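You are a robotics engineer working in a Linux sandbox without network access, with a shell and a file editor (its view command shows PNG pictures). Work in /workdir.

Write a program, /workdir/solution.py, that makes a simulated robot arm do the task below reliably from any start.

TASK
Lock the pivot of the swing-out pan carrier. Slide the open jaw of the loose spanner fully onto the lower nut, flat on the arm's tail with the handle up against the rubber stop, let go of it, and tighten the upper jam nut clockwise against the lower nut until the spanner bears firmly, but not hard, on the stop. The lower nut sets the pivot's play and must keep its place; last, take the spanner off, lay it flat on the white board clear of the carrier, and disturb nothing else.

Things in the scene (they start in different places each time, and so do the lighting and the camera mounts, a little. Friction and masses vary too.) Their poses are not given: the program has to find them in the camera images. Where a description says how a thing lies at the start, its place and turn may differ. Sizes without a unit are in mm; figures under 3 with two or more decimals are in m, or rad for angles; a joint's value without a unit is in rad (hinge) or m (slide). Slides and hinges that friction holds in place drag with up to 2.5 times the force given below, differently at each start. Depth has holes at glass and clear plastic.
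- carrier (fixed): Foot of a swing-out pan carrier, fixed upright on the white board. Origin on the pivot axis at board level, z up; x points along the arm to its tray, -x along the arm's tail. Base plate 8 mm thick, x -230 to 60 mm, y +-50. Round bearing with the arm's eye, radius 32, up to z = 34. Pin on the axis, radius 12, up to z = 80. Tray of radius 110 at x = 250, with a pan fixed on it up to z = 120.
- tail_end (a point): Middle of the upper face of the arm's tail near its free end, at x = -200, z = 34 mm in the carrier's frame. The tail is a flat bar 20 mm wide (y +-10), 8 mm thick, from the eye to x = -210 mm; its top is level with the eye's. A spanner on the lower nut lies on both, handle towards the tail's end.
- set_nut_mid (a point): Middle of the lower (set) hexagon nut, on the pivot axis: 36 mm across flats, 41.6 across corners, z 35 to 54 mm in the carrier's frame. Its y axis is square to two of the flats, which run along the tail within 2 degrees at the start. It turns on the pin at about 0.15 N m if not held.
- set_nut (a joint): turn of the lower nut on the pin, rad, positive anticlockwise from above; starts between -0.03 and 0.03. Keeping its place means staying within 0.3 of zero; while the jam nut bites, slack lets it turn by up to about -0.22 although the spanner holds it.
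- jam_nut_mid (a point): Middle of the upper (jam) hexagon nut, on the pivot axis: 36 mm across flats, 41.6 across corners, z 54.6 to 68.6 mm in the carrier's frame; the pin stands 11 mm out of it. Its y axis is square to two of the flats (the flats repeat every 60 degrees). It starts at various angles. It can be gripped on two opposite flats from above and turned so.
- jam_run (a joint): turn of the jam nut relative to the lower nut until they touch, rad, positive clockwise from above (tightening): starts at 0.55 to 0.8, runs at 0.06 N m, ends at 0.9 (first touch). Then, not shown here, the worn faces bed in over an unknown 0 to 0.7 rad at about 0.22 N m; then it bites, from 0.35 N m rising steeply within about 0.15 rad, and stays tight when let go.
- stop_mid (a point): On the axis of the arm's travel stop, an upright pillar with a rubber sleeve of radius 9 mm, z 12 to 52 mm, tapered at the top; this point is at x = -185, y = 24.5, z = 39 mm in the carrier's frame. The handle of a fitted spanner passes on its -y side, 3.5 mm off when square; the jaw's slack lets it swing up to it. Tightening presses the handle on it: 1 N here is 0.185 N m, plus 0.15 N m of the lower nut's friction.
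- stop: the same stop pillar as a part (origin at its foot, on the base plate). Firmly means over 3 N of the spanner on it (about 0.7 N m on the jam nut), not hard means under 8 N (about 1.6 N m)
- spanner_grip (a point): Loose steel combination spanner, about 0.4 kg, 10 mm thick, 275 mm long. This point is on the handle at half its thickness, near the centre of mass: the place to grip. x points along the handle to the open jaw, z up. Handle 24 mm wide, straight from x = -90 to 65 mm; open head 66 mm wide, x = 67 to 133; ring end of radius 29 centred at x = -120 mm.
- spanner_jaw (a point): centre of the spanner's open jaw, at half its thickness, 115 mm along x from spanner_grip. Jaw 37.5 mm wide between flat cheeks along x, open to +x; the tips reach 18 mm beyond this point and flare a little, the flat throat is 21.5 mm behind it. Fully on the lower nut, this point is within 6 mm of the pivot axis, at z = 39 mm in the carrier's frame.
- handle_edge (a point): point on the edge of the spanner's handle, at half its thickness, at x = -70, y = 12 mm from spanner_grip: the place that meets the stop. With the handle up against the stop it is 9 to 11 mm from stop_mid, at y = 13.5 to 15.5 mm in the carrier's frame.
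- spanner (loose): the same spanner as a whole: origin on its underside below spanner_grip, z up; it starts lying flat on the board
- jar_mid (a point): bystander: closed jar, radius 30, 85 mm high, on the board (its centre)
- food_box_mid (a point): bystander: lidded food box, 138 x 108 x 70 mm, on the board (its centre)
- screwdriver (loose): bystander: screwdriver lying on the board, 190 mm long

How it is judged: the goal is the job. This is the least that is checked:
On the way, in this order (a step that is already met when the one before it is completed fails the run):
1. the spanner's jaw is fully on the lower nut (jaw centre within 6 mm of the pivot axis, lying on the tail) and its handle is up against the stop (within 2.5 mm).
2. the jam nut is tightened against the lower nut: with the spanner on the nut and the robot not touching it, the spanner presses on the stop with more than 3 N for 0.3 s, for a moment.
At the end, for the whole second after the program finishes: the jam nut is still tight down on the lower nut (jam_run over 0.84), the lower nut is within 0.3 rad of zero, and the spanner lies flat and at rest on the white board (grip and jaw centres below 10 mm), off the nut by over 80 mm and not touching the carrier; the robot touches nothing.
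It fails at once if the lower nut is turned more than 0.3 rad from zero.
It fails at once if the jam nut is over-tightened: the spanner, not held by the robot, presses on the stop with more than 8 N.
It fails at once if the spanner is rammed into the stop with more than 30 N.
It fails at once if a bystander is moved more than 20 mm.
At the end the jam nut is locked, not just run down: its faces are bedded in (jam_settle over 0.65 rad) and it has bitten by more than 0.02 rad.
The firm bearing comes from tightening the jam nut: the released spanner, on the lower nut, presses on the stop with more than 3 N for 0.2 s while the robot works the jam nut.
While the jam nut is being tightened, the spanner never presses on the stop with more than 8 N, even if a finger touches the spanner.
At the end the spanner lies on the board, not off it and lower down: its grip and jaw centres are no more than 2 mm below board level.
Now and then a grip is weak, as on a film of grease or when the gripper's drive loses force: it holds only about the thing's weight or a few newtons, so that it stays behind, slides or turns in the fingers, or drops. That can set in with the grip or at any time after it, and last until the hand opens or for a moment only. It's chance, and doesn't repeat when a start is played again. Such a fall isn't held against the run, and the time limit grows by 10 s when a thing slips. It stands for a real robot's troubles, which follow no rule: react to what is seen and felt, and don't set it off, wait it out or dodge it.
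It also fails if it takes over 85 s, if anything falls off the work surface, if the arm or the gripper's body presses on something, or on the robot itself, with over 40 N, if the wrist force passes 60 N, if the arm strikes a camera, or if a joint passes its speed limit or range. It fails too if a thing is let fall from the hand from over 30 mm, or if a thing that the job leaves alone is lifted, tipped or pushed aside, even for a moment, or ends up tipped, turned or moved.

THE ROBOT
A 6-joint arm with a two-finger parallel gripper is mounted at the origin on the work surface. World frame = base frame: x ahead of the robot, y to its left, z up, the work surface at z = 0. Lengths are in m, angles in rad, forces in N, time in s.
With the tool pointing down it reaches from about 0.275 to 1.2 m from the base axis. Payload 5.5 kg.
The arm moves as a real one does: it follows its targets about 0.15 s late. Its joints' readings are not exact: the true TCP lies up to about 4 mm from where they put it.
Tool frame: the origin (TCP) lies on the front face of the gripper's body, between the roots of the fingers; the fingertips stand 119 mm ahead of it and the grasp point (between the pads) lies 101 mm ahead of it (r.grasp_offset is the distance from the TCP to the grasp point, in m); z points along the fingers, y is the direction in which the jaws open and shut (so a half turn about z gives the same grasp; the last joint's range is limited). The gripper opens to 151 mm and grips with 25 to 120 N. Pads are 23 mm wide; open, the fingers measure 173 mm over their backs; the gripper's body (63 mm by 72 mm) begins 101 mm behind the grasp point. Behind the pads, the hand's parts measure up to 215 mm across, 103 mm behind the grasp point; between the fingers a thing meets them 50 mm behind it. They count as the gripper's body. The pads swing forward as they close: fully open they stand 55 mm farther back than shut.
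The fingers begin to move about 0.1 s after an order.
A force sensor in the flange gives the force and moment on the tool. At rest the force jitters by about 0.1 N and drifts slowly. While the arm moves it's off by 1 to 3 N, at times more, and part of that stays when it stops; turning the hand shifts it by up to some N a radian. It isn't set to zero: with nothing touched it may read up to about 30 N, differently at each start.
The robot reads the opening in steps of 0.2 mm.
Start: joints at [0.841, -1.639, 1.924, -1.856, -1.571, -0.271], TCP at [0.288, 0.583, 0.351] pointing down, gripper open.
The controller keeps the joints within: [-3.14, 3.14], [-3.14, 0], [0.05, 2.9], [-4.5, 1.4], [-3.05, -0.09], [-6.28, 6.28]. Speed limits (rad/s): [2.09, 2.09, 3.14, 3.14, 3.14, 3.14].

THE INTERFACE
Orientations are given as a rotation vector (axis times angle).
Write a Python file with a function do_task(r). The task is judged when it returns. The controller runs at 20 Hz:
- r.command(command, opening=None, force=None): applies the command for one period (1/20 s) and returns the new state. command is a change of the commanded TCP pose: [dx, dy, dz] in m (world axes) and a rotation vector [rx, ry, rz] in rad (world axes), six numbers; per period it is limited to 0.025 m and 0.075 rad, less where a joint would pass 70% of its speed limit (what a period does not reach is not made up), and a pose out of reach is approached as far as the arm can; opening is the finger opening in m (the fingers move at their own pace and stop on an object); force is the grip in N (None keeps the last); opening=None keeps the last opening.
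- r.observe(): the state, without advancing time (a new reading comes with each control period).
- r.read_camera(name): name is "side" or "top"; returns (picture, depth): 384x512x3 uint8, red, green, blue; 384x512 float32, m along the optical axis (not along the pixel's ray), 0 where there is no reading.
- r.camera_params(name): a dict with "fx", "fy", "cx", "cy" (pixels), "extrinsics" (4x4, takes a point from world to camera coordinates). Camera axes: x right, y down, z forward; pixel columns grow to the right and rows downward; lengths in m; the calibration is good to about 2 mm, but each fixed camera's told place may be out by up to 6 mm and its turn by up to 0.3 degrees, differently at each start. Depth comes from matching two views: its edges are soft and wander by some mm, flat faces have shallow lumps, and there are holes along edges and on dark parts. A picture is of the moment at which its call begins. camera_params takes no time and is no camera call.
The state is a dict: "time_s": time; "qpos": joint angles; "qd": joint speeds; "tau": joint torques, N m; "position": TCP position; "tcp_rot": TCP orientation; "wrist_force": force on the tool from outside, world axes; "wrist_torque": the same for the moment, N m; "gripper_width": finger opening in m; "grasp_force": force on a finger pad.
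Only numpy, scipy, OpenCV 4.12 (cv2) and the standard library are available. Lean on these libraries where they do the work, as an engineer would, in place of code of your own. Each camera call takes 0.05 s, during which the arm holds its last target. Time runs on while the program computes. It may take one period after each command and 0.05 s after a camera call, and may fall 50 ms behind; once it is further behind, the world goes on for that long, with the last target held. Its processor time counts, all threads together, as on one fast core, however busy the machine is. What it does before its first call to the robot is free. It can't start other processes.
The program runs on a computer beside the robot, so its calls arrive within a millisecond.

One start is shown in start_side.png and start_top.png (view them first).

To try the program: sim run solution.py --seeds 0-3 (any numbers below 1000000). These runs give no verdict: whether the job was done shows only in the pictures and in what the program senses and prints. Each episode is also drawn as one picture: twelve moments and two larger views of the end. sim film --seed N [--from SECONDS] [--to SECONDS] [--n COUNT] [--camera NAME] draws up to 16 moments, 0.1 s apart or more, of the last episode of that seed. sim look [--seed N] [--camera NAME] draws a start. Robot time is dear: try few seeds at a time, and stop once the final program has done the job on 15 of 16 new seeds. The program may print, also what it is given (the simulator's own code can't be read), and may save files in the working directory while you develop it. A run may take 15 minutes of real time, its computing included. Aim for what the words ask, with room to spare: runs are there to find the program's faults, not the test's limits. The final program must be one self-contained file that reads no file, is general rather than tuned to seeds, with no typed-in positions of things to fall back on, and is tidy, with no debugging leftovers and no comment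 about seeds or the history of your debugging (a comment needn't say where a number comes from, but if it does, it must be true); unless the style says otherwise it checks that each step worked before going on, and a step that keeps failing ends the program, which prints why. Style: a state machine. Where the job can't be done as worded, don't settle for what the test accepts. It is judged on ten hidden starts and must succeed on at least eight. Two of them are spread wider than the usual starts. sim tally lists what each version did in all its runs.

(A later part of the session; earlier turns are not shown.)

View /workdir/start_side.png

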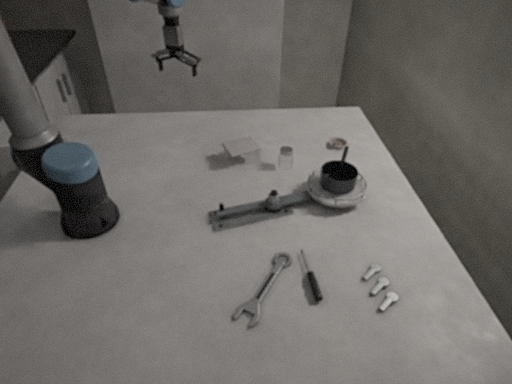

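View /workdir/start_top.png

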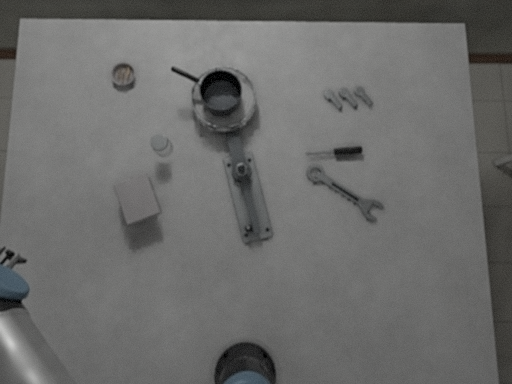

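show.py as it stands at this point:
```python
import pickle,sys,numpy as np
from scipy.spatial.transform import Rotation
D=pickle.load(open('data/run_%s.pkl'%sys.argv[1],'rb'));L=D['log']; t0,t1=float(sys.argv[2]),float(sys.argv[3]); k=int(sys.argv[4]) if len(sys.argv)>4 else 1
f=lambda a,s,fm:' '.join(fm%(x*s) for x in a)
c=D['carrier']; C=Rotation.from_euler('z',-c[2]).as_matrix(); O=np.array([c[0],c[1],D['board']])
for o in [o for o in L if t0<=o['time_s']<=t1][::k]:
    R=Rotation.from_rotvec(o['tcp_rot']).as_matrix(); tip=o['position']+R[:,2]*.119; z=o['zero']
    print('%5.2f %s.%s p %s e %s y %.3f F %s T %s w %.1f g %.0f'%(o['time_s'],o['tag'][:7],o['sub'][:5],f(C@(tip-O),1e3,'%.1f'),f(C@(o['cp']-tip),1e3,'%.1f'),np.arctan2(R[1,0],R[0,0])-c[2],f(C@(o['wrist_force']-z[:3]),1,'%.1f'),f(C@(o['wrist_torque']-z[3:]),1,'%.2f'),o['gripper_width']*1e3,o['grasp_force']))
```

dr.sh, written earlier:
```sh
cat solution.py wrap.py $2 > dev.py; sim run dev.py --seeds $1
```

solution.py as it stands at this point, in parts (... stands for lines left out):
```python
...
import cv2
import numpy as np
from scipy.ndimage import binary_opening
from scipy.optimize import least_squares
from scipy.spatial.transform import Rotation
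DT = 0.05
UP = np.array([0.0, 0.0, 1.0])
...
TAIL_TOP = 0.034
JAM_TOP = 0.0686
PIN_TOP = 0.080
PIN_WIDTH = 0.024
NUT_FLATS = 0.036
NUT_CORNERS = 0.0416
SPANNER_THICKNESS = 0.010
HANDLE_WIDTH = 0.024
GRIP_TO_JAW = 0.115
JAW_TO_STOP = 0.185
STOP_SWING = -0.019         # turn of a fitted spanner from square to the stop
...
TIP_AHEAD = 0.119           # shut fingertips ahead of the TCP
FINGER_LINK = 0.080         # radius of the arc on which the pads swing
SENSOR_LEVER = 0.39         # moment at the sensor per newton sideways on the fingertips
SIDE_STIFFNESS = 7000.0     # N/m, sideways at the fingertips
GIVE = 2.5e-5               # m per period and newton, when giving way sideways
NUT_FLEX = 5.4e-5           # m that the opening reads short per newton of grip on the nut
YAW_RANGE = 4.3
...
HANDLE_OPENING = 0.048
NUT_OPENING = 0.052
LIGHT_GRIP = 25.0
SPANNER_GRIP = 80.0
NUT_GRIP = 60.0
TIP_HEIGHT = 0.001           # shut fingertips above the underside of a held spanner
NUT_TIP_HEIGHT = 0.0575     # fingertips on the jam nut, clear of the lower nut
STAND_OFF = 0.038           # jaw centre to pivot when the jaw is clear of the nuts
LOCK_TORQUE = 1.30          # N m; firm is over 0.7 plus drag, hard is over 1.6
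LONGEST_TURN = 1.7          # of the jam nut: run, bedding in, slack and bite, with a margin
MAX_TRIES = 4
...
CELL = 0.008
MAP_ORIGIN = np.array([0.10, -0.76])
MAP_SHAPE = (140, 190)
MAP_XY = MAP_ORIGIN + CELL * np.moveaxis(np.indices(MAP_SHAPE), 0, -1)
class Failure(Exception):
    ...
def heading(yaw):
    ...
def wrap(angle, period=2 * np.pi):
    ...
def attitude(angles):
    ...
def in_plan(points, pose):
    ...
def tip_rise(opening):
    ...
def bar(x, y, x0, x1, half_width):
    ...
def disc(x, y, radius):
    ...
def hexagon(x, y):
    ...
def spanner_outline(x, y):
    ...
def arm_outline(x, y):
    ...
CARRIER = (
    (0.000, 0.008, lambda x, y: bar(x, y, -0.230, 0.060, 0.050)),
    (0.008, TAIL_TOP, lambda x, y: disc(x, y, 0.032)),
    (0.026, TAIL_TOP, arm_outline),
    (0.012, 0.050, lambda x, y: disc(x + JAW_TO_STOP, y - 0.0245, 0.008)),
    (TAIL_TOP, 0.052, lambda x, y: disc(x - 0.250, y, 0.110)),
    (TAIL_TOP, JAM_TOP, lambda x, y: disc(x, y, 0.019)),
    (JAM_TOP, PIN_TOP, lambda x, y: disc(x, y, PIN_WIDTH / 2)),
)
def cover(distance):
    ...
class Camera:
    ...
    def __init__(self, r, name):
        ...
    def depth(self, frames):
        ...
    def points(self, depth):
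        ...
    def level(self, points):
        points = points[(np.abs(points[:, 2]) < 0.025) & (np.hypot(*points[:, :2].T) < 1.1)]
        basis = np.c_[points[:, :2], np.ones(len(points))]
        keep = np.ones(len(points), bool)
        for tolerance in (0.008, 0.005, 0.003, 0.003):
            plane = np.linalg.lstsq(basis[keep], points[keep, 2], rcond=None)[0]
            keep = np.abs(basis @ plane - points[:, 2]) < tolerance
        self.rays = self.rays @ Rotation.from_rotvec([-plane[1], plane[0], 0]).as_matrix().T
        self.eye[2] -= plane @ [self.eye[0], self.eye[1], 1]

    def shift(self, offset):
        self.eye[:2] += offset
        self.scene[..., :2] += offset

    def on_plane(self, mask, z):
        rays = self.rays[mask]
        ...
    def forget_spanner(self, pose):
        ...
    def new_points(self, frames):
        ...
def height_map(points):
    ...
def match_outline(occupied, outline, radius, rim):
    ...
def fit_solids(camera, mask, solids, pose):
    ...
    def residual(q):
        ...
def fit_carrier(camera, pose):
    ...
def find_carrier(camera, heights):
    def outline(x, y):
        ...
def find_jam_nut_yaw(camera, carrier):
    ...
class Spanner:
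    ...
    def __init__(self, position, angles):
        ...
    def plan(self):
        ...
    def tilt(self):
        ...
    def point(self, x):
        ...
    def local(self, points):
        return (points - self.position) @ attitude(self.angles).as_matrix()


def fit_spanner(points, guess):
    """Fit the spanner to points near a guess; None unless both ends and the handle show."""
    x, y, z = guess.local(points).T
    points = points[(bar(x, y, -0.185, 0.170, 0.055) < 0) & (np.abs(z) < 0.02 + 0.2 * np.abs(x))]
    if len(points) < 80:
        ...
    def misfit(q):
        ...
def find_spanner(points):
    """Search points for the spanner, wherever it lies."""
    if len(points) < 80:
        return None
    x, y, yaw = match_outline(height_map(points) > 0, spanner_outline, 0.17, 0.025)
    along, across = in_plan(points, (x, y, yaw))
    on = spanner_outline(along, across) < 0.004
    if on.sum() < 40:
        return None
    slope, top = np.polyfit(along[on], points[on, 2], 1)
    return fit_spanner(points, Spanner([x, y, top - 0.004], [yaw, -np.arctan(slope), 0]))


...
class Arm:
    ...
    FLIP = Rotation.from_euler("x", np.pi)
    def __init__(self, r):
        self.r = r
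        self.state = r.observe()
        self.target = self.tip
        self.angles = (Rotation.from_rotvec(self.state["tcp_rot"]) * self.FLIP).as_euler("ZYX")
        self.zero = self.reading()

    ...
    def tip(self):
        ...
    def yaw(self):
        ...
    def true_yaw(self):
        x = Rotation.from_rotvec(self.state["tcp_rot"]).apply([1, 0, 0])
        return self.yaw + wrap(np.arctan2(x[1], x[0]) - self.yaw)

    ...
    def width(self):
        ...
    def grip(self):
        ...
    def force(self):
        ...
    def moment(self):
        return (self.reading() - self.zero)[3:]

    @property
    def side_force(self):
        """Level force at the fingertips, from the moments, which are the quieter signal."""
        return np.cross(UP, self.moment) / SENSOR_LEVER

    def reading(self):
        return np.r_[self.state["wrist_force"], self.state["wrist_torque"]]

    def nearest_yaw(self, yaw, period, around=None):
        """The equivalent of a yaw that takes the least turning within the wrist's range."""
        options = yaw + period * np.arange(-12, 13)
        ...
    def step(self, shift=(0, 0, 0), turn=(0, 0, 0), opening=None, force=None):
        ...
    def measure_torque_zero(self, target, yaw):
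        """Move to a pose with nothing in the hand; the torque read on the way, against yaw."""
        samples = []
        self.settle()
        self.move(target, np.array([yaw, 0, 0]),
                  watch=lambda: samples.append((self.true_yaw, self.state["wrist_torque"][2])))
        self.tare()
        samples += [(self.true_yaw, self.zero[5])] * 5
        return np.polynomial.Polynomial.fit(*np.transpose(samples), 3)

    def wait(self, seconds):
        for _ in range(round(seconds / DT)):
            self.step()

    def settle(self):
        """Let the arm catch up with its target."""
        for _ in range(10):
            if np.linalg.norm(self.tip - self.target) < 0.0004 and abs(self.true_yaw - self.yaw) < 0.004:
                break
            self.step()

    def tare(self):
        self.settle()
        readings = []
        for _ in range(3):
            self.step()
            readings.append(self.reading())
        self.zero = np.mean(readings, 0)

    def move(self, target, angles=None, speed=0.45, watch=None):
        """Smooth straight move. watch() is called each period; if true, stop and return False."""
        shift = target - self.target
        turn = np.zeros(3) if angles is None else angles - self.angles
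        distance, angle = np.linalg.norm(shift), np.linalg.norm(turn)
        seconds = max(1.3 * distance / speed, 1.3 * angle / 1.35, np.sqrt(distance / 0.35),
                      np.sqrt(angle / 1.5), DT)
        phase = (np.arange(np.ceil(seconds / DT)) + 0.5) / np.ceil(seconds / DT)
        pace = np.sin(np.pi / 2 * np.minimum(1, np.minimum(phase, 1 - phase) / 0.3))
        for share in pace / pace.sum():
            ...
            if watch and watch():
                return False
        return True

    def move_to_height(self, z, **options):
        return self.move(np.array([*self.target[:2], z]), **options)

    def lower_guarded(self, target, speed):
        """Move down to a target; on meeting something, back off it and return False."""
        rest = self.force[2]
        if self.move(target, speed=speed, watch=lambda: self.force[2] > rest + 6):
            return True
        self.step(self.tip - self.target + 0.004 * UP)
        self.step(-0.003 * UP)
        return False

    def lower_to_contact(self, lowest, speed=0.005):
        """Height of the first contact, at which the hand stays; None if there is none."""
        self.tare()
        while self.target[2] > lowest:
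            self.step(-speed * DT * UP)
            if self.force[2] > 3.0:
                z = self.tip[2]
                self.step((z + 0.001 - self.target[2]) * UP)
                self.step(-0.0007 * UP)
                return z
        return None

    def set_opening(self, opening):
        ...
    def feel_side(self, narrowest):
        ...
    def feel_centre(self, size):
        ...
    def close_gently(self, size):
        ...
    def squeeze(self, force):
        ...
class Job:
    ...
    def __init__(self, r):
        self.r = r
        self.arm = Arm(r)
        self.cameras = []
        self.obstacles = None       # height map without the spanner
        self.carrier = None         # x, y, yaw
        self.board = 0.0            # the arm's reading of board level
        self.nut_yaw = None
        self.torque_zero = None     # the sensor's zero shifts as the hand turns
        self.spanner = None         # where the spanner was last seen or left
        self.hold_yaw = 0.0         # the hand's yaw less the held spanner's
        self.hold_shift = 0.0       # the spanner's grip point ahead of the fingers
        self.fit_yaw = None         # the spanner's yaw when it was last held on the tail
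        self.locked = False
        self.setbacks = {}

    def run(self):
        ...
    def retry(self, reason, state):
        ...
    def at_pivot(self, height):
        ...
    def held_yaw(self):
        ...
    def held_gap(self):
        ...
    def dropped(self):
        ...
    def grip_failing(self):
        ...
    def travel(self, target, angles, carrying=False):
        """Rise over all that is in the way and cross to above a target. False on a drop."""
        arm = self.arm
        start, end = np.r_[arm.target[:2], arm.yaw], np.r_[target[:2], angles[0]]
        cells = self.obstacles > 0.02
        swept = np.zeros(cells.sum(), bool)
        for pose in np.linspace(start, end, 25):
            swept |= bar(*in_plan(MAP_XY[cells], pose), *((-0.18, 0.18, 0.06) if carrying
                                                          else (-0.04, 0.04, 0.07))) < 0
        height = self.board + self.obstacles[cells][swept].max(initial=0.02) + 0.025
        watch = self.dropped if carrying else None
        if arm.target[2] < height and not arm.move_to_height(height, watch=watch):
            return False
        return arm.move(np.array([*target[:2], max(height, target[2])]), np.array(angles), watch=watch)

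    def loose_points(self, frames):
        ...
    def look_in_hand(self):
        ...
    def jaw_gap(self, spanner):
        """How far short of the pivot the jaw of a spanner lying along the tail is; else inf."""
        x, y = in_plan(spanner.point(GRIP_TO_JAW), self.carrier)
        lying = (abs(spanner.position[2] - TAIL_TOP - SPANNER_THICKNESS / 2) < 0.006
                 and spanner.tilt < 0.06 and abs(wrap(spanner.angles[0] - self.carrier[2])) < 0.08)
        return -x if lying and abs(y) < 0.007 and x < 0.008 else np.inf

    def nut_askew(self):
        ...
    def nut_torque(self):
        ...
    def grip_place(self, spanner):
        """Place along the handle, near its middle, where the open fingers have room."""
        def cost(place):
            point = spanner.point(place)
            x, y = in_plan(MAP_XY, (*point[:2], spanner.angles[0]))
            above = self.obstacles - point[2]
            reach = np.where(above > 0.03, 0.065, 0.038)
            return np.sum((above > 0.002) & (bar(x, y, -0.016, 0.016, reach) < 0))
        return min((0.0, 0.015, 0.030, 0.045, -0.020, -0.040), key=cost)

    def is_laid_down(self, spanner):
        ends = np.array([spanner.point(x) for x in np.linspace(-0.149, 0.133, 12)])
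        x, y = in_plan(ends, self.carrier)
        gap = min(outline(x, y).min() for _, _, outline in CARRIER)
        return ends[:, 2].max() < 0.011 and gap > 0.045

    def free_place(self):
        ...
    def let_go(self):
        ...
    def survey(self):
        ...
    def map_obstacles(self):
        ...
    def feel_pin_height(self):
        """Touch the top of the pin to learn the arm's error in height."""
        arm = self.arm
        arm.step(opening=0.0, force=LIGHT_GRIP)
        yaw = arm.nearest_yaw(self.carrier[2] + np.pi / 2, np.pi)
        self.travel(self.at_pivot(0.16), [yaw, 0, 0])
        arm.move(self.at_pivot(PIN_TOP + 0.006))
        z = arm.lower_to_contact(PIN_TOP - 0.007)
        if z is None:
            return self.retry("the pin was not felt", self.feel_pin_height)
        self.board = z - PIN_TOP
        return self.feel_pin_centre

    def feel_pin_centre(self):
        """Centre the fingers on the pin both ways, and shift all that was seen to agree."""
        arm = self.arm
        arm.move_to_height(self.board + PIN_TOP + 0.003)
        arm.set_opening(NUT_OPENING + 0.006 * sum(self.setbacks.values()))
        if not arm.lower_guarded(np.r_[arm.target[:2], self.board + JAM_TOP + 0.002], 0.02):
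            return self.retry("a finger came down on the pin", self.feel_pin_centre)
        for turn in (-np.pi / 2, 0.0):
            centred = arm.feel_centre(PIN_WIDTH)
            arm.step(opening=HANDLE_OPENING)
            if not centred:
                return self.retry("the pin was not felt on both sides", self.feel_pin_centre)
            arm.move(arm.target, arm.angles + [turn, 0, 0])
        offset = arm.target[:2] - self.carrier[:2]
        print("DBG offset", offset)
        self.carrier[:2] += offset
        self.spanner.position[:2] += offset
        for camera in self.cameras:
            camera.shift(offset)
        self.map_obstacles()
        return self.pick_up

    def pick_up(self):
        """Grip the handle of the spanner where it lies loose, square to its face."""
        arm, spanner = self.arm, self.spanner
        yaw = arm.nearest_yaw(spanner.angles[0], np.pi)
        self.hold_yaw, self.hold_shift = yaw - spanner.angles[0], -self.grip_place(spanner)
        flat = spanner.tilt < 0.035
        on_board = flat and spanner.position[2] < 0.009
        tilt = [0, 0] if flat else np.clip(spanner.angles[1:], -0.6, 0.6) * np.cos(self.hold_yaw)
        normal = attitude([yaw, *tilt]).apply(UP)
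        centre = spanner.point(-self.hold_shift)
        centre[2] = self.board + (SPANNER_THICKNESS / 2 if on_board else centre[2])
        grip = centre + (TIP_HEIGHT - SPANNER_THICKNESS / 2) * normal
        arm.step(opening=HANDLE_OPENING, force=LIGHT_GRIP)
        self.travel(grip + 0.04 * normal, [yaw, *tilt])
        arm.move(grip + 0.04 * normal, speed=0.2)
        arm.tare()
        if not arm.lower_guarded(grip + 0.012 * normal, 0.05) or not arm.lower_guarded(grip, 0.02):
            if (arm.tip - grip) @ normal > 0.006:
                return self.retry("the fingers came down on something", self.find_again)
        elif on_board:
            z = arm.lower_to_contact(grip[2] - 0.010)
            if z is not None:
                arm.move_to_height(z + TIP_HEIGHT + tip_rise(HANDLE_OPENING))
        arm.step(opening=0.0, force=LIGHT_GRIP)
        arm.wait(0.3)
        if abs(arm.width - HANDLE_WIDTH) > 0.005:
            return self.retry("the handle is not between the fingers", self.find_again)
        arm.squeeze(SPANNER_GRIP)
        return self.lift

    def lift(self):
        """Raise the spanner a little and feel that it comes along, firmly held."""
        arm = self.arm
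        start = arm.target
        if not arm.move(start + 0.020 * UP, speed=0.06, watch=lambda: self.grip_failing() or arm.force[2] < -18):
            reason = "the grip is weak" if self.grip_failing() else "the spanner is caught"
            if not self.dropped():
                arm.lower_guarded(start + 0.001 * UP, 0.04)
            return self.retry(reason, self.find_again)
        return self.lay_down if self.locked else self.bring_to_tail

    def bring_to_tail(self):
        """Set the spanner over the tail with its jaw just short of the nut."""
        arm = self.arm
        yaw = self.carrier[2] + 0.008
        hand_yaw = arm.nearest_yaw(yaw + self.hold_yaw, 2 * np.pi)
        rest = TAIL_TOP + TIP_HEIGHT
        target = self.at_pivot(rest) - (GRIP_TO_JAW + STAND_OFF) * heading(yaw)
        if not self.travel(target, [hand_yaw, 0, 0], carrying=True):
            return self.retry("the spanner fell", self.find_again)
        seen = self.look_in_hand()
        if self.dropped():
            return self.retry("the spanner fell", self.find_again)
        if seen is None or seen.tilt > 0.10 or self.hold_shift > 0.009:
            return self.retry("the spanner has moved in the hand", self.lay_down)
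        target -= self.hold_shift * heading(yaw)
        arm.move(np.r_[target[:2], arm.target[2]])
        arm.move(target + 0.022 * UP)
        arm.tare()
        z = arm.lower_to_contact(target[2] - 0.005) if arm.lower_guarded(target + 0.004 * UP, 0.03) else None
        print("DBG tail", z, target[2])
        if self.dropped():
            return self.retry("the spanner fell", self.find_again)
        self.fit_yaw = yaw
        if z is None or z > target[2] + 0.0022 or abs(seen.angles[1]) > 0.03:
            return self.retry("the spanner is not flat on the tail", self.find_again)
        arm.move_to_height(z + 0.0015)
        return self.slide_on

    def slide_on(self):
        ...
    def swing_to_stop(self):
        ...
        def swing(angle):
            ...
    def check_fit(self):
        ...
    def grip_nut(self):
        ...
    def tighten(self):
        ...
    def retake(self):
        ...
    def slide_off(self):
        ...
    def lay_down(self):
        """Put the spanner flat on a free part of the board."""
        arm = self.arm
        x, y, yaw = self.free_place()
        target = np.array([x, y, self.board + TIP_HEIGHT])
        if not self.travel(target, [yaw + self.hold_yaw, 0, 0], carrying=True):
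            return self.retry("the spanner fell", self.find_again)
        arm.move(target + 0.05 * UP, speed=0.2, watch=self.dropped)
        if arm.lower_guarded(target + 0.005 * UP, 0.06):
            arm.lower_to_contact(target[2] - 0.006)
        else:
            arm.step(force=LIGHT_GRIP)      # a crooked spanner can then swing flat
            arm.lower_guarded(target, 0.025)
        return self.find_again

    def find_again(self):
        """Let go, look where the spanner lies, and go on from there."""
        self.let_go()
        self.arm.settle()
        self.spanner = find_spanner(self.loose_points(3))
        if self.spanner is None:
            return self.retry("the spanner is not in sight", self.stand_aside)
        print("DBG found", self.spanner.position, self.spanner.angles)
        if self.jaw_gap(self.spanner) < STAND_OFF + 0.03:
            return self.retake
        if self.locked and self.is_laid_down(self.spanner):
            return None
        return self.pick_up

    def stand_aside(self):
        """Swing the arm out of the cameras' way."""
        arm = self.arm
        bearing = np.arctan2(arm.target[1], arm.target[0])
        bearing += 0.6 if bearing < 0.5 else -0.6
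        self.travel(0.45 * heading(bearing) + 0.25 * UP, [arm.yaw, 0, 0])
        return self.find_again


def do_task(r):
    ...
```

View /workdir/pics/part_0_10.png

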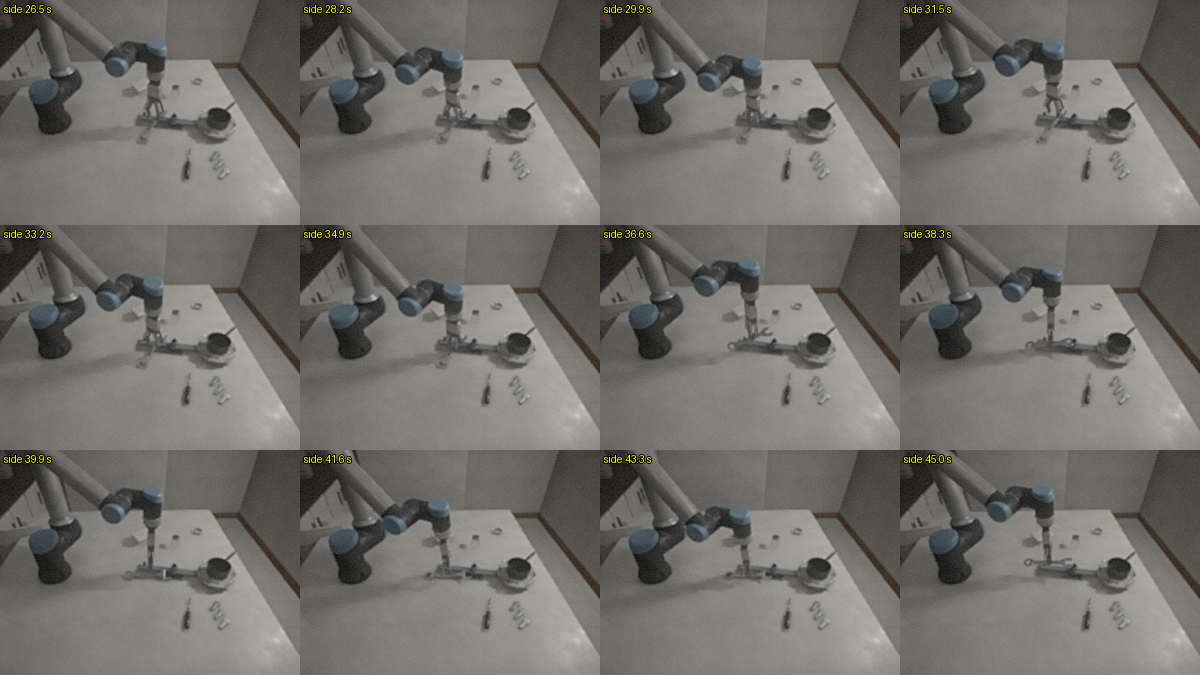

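```bash
cd /workdir; python3 - <<'E'
s=open('solution.py').read()
def rep(a,b):
    global s
    assert s.count(a)>=1,a
    s=s.replace(a,b)
def between(a,b,new):
    global s
    i=s.index(a); j=s.index(b,i); s=s[:i]+new+s[j:]
between("    def lower_guarded","    def lower_to_contact",'''    def lower_guarded(self, target, speed=0.015):
        """Move down to a target; on meeting something, back off it and return False.

        The default speed is safe on a rigid thing; a faster one only on something that gives.
        """
        rest = self.force[2]
        if self.move(target, speed=speed, watch=lambda: self.force[2] > rest + 5):
            return True
        self.step(self.tip - self.target + 0.006 * UP)
        self.step(-0.005 * UP)
        return False

''')
rep("JAM_TOP + 0.002], 0.02)","JAM_TOP + 0.002])")
rep("        if not arm.lower_guarded(grip + 0.012 * normal, 0.05) or not arm.lower_guarded(grip, 0.02):","        if not arm.lower_guarded(grip):")
rep("        arm.move(grip + 0.04 * normal, speed=0.2)\n","        arm.move(grip + (0.014 if on_board else 0.035) * normal, speed=0.15)\n")
rep("start + 0.001 * UP, 0.04)","start + 0.001 * UP)")
between("        arm.move(target + 0.022 * UP)","        print(\"DBG tail",'''        arm.move(target + (0.010 + 0.15 * seen.tilt) * UP, speed=0.2)
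        arm.tare()
        z = arm.lower_to_contact(target[2] - 0.005) if arm.lower_guarded(target + 0.003 * UP) else None
''')
between("        arm.move(target + 0.05 * UP","        return self.find_again",'''        arm.move(target + 0.05 * UP, speed=0.2, watch=self.dropped)
        if arm.lower_guarded(target + 0.010 * UP, 0.06) and arm.lower_guarded(target + 0.003 * UP):
            arm.lower_to_contact(target[2] - 0.006)
        else:
            arm.step(force=LIGHT_GRIP)      # a crooked spanner can then swing flat
            arm.lower_guarded(target)
''')
between("    def settle","    def tare",'''    def settle(self):
        """Let the arm catch up with its target."""
        for _ in range(10):
            if self.on_target(0.0006, 0.004):
                break
            self.step()

    def on_target(self, distance, angle):
        return np.linalg.norm(self.tip - self.target) < distance and abs(self.true_yaw - self.yaw) < angle

    def make_up(self):
        """After a long move, make up what the controller's speed limits have cut off it."""
        self.settle()
        if not self.on_target(0.0012, 0.006):
            target, angles = self.target, self.angles
            self.wait(0.2)
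            self.target, self.angles = self.tip, np.r_[self.true_yaw, self.read_angles()[1:]]
            self.move(target, angles, speed=0.2)

''')
rep('''        self.angles = (Rotation.from_rotvec(self.state["tcp_rot"]) * self.FLIP).as_euler("ZYX")
''','''        self.angles = self.read_angles()
''')
between('''        x = Rotation.from_rotvec(self.state["tcp_rot"]).apply([1''',"    @property\n    def width",'''        return self.yaw + wrap(self.read_angles()[0] - self.yaw)

''')
rep("    def reading(self):",'''    def read_angles(self):
        return (Rotation.from_rotvec(self.state["tcp_rot"]) * self.FLIP).as_euler("ZYX")

    def reading(self):''')
rep('''        return arm.move(np.array([*target[:2], max(height, target[2])]), np.array(angles), watch=watch)
''','''        if not arm.move(np.array([*target[:2], max(height, target[2])]), np.array(angles), watch=watch):
            return False
        arm.make_up()
        return True
''')
rep("        self.settle()\n        self.move(target, np.array([yaw","        self.move(target, np.array([yaw")
rep("ends[:, 2].max() < 0.011","ends[:, 2].max() < 0.009")
rep('''< STAND_OFF + 0.03:
''','''< STAND_OFF + 0.03:
            inward = self.carrier[:2] - self.spanner.position[:2]
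            swing = wrap(np.arctan2(inward[1], inward[0]) - self.fit_yaw)
            if swing * np.linalg.norm(inward) > 0.005:      # knocked away from the stop
                self.fit_yaw += swing
''')
rep("and abs(wrap(spanner.angles[0] - self.carrier[2])) < 0.08)","and abs(wrap(spanner.angles[0] - self.carrier[2])) < 0.12)")
rep("    return fit_spanner(points, Spanner([x, y, top - 0.004], [yaw, -np.arctan(slope), 0]))",'''    guess = Spanner([x, y, top - 0.004], [yaw, -np.arctan(slope), 0])
    end_for_end = Spanner(guess.point(-0.016), [yaw + np.pi, np.arctan(slope), 0])
    fits = [fit for fit in (fit_spanner(points, guess), fit_spanner(points, end_for_end)) if fit]
    return max(fits, key=lambda fit: fit.support(points), default=None)''')
rep('''.as_matrix()


def fit_spanner''','''.as_matrix()

    def support(self, points):
        """How many of some points lie on the spanner."""
        x, y, z = self.local(points).T
        return np.sum((spanner_outline(x, y) < 0.001) & (np.abs(z) < 0.010))


def fit_spanner''')
open('solution.py','w').write(s)
E
cat > t3.py <<'E'
import solution as S
from solution import *
import pickle,glob,time,io,contextlib
np.set_printoptions(precision=3,suppress=True)
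class R:
    def __init__(s,d): s.d=d; s.q={n:[c for c in d['cam'] if c[1]==n] for n in('top','side')}
    def observe(s): return s.d['log'][0]
    def camera_params(s,n): return s.d['p'][n]
    def read_camera(s,n): return None,s.q[n].pop(0)[2]
of=S.fit_spanner
def f(p,g):
    r=of(p,g); print(r and r.support(p),end=' '); return r
S.fit_spanner=f
for fn in glob.glob('data/run_*'):
    d=pickle.load(open(fn,'rb')); r=R(d); j=Job(r); print(fn,end=' '); j.survey()
    for n in r.q: r.q[n]=r.q[n][-3:]
    j.arm.state=d['log'][-1]; j.arm.angles=j.arm.read_angles(); print('| last',end=' '); p=j.loose_points(3); s=find_spanner(p); print(len(p),s and s.position)
E
OMP_NUM_THREADS=1 python3 t3.py
```

```text
data/run_06864.pkl 726 631 | last 432 374 1624 [0.492 0.013 0.005]
data/run_08274.pkl 787 674 | last 490 423 1743 [ 0.455 -0.01   0.005]
data/run_41250.pkl 727 632 | last 465 402 1661 [ 0.525 -0.02   0.004]
data/run_37100.pkl 714 613 | last 428 392 1903 [ 0.611 -0.025  0.038]
data/run_11921.pkl 752 648 | last 483 417 1699 [ 0.513 -0.026  0.005]
data/run_06418.pkl 679 569 | last 572 489 2033 [ 0.471 -0.073  0.005]
data/run_29334.pkl 746 635 | last 494 445 2102 [ 0.538 -0.06   0.004]
data/run_02862.pkl 690 597 | last 534 476 1493 [0.482 0.081 0.005]
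data/run_27943.pkl 685 590 | last 547 473 1490 [0.528 0.127 0.005]
```

```bash
cd /workdir; cat > inj.py <<'E'
def _put(j,x,y,t):
    a=j.arm; c=j.carrier[2]
    p=j.at_pivot(0.001)+x*heading(c)+y*heading(c+np.pi/2)
    j.travel(p,[a.nearest_yaw(c+t+j.hold_yaw,2*np.pi),0,0],carrying=True); a.move(p+.055*UP); a.tare(); a.lower_guarded(p); print('INJECT',x,y,t,a.tip[2])
    return j.find_again
E
cat inj.py > i1.py; cat >> i1.py <<'E'
def _main(j):
    orig=j.bring_to_tail; todo=[(-.10,.04,2.4),(-.160,-.004,.03)]
    def bring_to_tail(): return _put(j,*todo.pop(0)) if todo else orig()
    j.bring_to_tail=bring_to_tail; j.grip_nut=lambda:None; j.run()
E
cat inj.py > i2.py; cat >> i2.py <<'E'
def _main(j):
    orig=j.lay_down; todo=[(-.19,-.04,-.6)]
    def lay_down(): return _put(j,*todo.pop(0)) if todo else orig()
    j.lay_down=lay_down; nt=j.nut_torque; once=[1]
    def nut_torque():
        t=nt()
        if t>.75 and once: once.pop(); j.arm.step(force=25); print('INJECT weak')
        return t
    j.nut_torque=nut_torque; j.run()
E
sh dr.sh 11 i1.py; sh dr.sh 12 i2.py
```

```text
seed 11: stopped at 24.48 s: the force at the wrist passed 60 N (24.48 s, 0.35 s of it while the program computed)
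  peaks (forces smoothed over 0.04 s; joint_speed as a share of its limit): {'wrist_N': 70.85, 'joint_speed': 0.43}
  printed:
      0.0 s  survey
      1.1 s  feel_pin_height
      5.7 s  feel_pin_centre
    DBG offset [0.0016 0.0022]
     14.3 s  pick_up
     21.1 s  lift
     21.6 s  bring_to_tail
seed 11 drawn, picture: /workdir/pics/film_18_11.png
1 run
seed 12: ran (71.53 s, 0.53 s of it while the program computed)
  peaks (forces smoothed over 0.04 s; joint_speed as a share of its limit): {'wrist_N': 58.27, 'joint_speed': 0.62}
  printed:
      0.0 s  survey
      1.2 s  feel_pin_height
      5.7 s  feel_pin_centre
    DBG offset [-0.0015  0.004 ]
     14.1 s  pick_up
     20.9 s  lift
     21.3 s  bring_to_tail
    DBG hand [-2.1111  1.0252 -1.173 ] [ 0.0063 -0.005  -0.0037]
    DBG tail 0.03596031200383369 0.03485147248110185
     26.8 s  slide_on
    DBG seat 4.184694971146085 -0.0006154489555579325
     30.1 s  swing_to_stop
    DBG swing True -0.014500000000007951
     33.6 s  check_fit
    DBG fit [-1.6305  1.3527 -1.1743] [-0.0127 -0.0163  0.0288]
     34.2 s  grip_nut
    DBG nut 0.035011 0.019419597685155332 [ 0.0166  0.8839 -0.1138]
     38.4 s  tighten
    INJECT weak
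    DBG tight 0.5998784287880974 [-0.0922  2.0196  1.1569] 0.03297 0.00786686379019741
             the jam nut was tightened to 1.31 N m
     42.4 s  retake
             the grip is weak
     46.2 s  retake
     48.7 s  slide_off
    DBG hand [-0.8103  2.2191 -3.2902] [-0.0108 -0.009  -0.0321]
     50.8 s  lift
     51.2 s  lay_down
    INJECT -0.19 -0.04 -0.6 0.01071671453108182
     57.3 s  find_again
    DBG found [0.4419 0.1205 0.0113] [-0.7938 -0.0127 -0.0364]
     58.9 s  pick_up
     64.1 s  lift
     64.5 s  lay_down
     68.7 s  find_again
    DBG found [0.3839 0.0231 0.0044] [-0.8067 -0.0109  0.0211]
    DONE 70.1667
    LOG 19357
seed 12 drawn, picture: /workdir/pics/film_19_12.png
1 run
```

```bash
cd /workdir; cat > pk.py <<'E'
import pickle,numpy as np,sys
for n in sys.argv[1:]:
    L=pickle.load(open('data/run_%s.pkl'%n,'rb'))['log']; F=np.array([np.linalg.norm(o['wrist_force']-o['zero'][:3]) for o in L]); print(n,[(round(o['time_s'],2),o['tag'],o['sub'],int(x)) for o,x in zip(L,F) if x>24])
E
python3 pk.py 19357; python3 show.py 19357 39.8 40.8 3;python3 show.py 19357 56.9 57.4; python3 show.py 19357 61.5 64.2 1 | awk '$NF>0'
```

View /workdir/pics/film_18_11.png

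```text
19357 [(48.51, 'retake', 'squeeze', 24), (48.56, 'retake', 'squeeze', 26), (48.61, 'retake', 'squeeze', 26), (48.66, 'retake', 'squeeze', 25), (48.71, 'retake', 'squeeze', 26), (48.76, 'slide_off', 'move', 24), (57.56, 'find_again', 'let_go', 30), (57.61, 'find_again', 'let_go', 64), (57.66, 'find_again', 'let_go', 59), (57.71, 'find_again', 'let_go', 57), (57.76, 'find_again', 'let_go', 48), (57.81, 'find_again', 'let_go', 58), (57.86, 'find_again', 'let_go', 55), (57.91, 'find_again', 'let_go', 49)]
39.81 tighten.step p 0.2 0.1 56.0 e -0.3 -0.0 -0.5 y -2.480 F -5.0 -2.1 10.6 T -0.35 1.99 0.61 w 33.0 g 60
39.96 tighten.step p 0.2 0.1 55.9 e -0.3 -0.0 -0.5 y -2.519 F -5.2 -1.8 10.6 T -0.38 2.01 0.76 w 33.0 g 60
40.11 tighten.step p 0.2 0.1 55.9 e -0.2 -0.0 -0.5 y -2.544 F -5.7 -2.0 10.7 T -0.40 1.99 0.85 w 33.0 g 60
40.26 tighten.step p 0.1 0.1 55.9 e -0.2 -0.1 -0.5 y -2.566 F -5.3 -2.3 10.6 T -0.42 1.97 0.93 w 33.0 g 60
40.41 tighten.step p 0.2 0.1 55.9 e -0.2 -0.1 -0.5 y -2.583 F -5.0 -2.0 10.1 T -0.42 1.98 1.00 w 33.0 g 60
40.56 tighten.step p 0.2 0.1 55.9 e -0.2 -0.0 -0.5 y -2.595 F -5.0 -2.6 10.5 T -0.44 1.98 1.05 w 33.0 g 60
40.71 tighten.step p 0.2 0.1 55.9 e -0.2 -0.0 -0.5 y -2.603 F -5.3 -2.3 10.7 T -0.45 1.98 1.08 w 33.0 g 60
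56.91 lay_dow._put p -190.3 -40.0 14.2 e 0.3 0.0 -1.8 y 2.542 F 0.2 0.5 0.5 T -0.01 0.01 -0.00 w 17.0 g 84
56.96 lay_dow._put p -190.3 -40.1 13.4 e 0.3 0.1 -1.8 y 2.542 F -0.2 0.7 0.2 T -0.02 0.00 -0.01 w 17.0 g 84
57.01 lay_dow._put p -190.3 -40.0 12.7 e 0.3 0.0 -1.8 y 2.542 F 0.2 0.5 0.3 T -0.01 0.01 -0.01 w 17.0 g 84
57.06 lay_dow._put p -190.3 -40.0 12.0 e 0.3 0.0 -1.7 y 2.542 F -0.0 0.6 0.2 T -0.01 0.00 -0.01 w 17.0 g 84
57.11 lay_dow._put p -190.3 -40.1 11.3 e 0.3 0.1 -1.7 y 2.542 F -0.2 0.8 0.4 T -0.02 0.01 -0.01 w 17.0 g 84
57.16 lay_dow._put p -190.3 -40.0 10.6 e 0.3 0.0 -1.7 y 2.542 F -0.0 0.7 0.3 T -0.02 0.00 -0.01 w 17.0 g 84
57.21 lay_dow._put p -190.0 -40.0 10.2 e -0.0 -0.0 -1.9 y 2.542 F -5.4 0.2 20.6 T -0.09 1.95 0.01 w 17.0 g 87
57.26 lay_dow._put p -189.3 -40.0 10.2 e -0.6 -0.0 6.0 y 2.542 F -1.8 0.5 14.3 T -0.06 1.00 0.00 w 17.0 g 86
57.31 lay_dow._put p -190.0 -40.0 10.9 e 0.0 0.0 0.3 y 2.542 F -0.9 0.3 -0.5 T -0.02 0.13 -0.00 w 17.0 g 84
57.36 find_ag.let_g p -190.1 -40.0 11.5 e 0.1 0.0 -0.4 y 2.542 F -0.1 0.2 0.6 T 0.00 -0.01 -0.01 w 17.0 g 84
63.71 pick_up.wait p -166.1 -57.3 8.0 e -0.4 -0.0 -0.3 y 2.542 F -5.1 -0.3 16.3 T -0.09 1.78 0.02 w 22.3 g 26
63.76 pick_up.wait p -166.1 -57.3 8.0 e -0.4 -0.0 -0.3 y 2.542 F -0.8 -0.2 5.8 T 0.02 0.30 0.01 w 22.3 g 26
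63.81 pick_up.squee p -165.3 -57.2 8.6 e -1.2 -0.1 -0.9 y 2.542 F -2.2 0.0 15.3 T 0.01 1.03 0.02 w 17.7 g 82
63.86 pick_up.squee p -165.3 -57.2 8.7 e -1.2 -0.1 -1.0 y 2.542 F -2.7 0.3 16.9 T 0.16 1.01 0.02 w 17.7 g 83
63.91 pick_up.squee p -165.3 -57.2 8.6 e -1.2 -0.1 -0.9 y 2.542 F -2.6 0.4 16.8 T 0.16 1.01 0.02 w 17.7 g 83
63.96 pick_up.squee p -165.3 -57.2 8.7 e -1.2 -0.0 -1.0 y 2.542 F -2.7 0.6 17.0 T 0.16 1.00 0.01 w 17.7 g 83
64.01 pick_up.squee p -165.3 -57.2 8.6 e -1.2 -0.1 -0.9 y 2.542 F -2.7 0.4 16.7 T 0.16 1.00 0.01 w 17.7 g 83
64.06 pick_up.squee p -165.3 -57.2 8.7 e -1.2 -0.1 -1.0 y 2.542 F -2.6 0.5 17.0 T 0.16 1.01 0.02 w 17.7 g 83
64.11 lift.move p -165.3 -57.2 8.7 e -1.2 -0.1 -0.2 y 2.542 F -1.8 0.3 15.2 T 0.19 0.71 0.01 w 17.7 g 83
64.16 lift.move p -165.4 -57.2 8.9 e -1.2 -0.1 1.8 y 2.542 F 2.3 0.5 5.4 T 0.14 -0.90 -0.01 w 17.6 g 83
```

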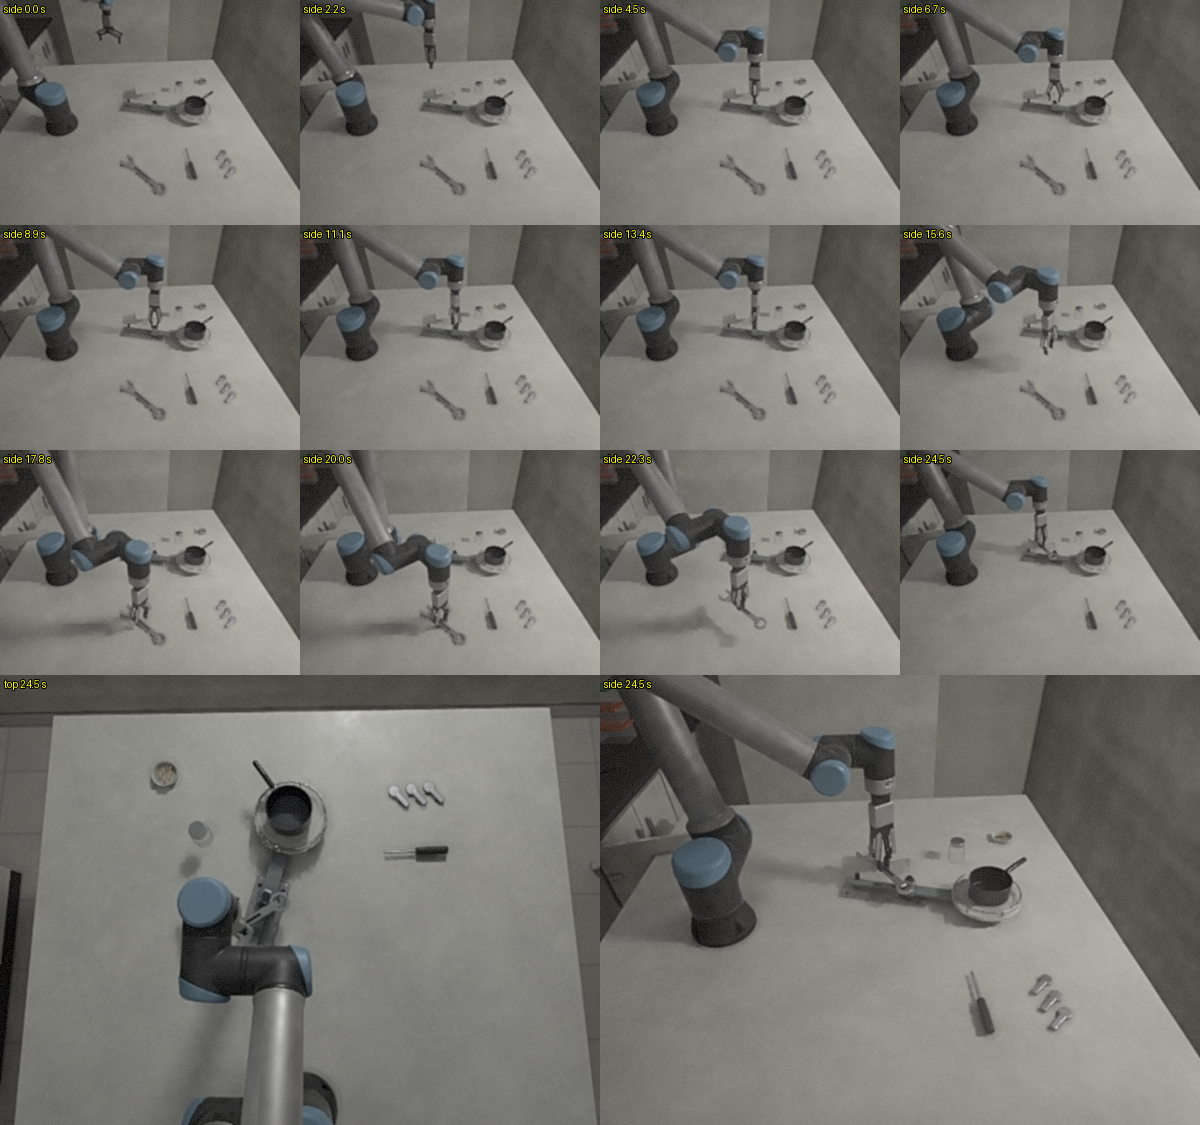

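```bash
cd /workdir; python3 - <<'E'
s=open('solution.py').read()
def rep(a,b):
    global s
    assert s.count(a)>=1,a
    s=s.replace(a,b)
def between(a,b,new):
    global s
    i=s.index(a); j=s.index(b,i); s=s[:i]+new+s[j:]
between("        if not arm.lower_guarded(grip):","        arm.step(opening=0.0, force=LIGHT_GRIP)\n        arm.wait(0.3)",'''        # The fingertips swing down as they close: feel for what lies under them, and leave room.
        room = TIP_HEIGHT + tip_rise(HANDLE_OPENING)
        if arm.lower_guarded(grip):
            floor = arm.lower_to_contact(grip[2] - room - (0.005 if on_board else 0.0))
        else:
            floor = arm.tip[2]
        if floor is not None and floor + room > grip[2] + 0.005:
            self.blocked_grips += 1
            return self.retry("the fingers came down on something", self.find_again)
        arm.move_to_height(grip[2] if floor is None else floor + room)
''')
rep("        return min((0.0, 0.015, 0.030, 0.045, -0.020, -0.040), key=cost)","        return sorted((0.0, 0.020, 0.040, -0.020, -0.045), key=cost)[self.blocked_grips]")
rep("        self.setbacks = {}\n","        self.blocked_grips = 0      # places on the handle that turned out to have no room\n        self.setbacks = {}\n")
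rep("def lower_guarded(self, target, speed=0.015):","def lower_guarded(self, target, speed=0.015, limit=5.0):"); rep("rest + 5)","rest + limit)")
between("        if arm.lower_guarded(target + 0.010 * UP, 0.06)","        return self.find_again",'''        arm.lower_guarded(target + 0.010 * UP, speed=0.06)
        if arm.lower_guarded(target + 0.003 * UP, limit=12.0):     # enough to turn it flat if crooked
            arm.lower_to_contact(target[2] - 0.006)
''')
open('solution.py','w').write(s)
E
cat inj.py > i1.py; cat >> i1.py <<'E'
def _main(j):
    orig=j.bring_to_tail; todo=[(-.160,-.005,.03)]
    def bring_to_tail(): j.fit_yaw=j.carrier[2]+.008; return _put(j,*todo.pop(0)) if todo else orig()
    j.bring_to_tail=bring_to_tail; nt=j.nut_torque; once=[1]
    def nut_torque():
        t=nt()
        if t>.75 and once: once.pop(); j.arm.step(opening=.0358); print('INJECT weak')
        return t
    j.nut_torque=nut_torque; j.run()
E
sh dr.sh 11 i1.py
```

```text
seed 11: ran (68.42 s, 0.47 s of it while the program computed)
  peaks (forces smoothed over 0.04 s; joint_speed as a share of its limit): {'wrist_N': 26.46, 'joint_speed': 0.6}
  printed:
      0.0 s  survey
      1.1 s  feel_pin_height
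      5.6 s  feel_pin_centre
    DBG offset [0.0016 0.0022]
     14.3 s  pick_up
     21.1 s  lift
     21.5 s  bring_to_tail
    INJECT -0.16 -0.005 0.03 0.036639707050641276
     27.7 s  find_again
    DBG found [0.4251 0.1412 0.0379] [-0.2453 -0.0041 -0.0713]
     29.2 s  retake
     31.9 s  slide_on
    DBG seat 8.647742481279117 -0.001345830817973126
     36.1 s  swing_to_stop
    DBG swing True -0.020750000000007596
     39.5 s  check_fit
    DBG fit [-0.2379  0.7125 -0.6743] [-0.0011 -0.0067  0.0064]
     40.1 s  grip_nut
    DBG nut 0.035482 0.03925447493180695 [-0.0382  0.6115  0.1312]
     44.2 s  tighten
    INJECT weak
    DBG tight 0.8382761568354185 [-0.1731  0.0144  0.6681] 0.035796 0.04779555526024404
             the fingers slipped on the jam nut
     47.2 s  grip_nut
    DBG nut 0.035796 0.05718925000894065 [0.0299 0.637  0.3178]
     51.6 s  tighten
    DBG tight 0.14898847214646804 [0.0286 1.8879 1.2842] 0.033597999999999996 0.047402668149429894
             the jam nut was tightened to 1.29 N m
     54.6 s  retake
     58.9 s  slide_off
    DBG hand [-1.278   0.5005 -2.4335] [ 0.0169 -0.0058 -0.0285]
     61.0 s  lift
     61.4 s  lay_down
     65.5 s  find_again
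    DBG found [0.4014 0.0091 0.0044] [-0.2995 -0.0089  0.0006]
    DONE 67.0167
    LOG 05973
seed 11 drawn, picture: /workdir/pics/film_20_11.png
1 run
```

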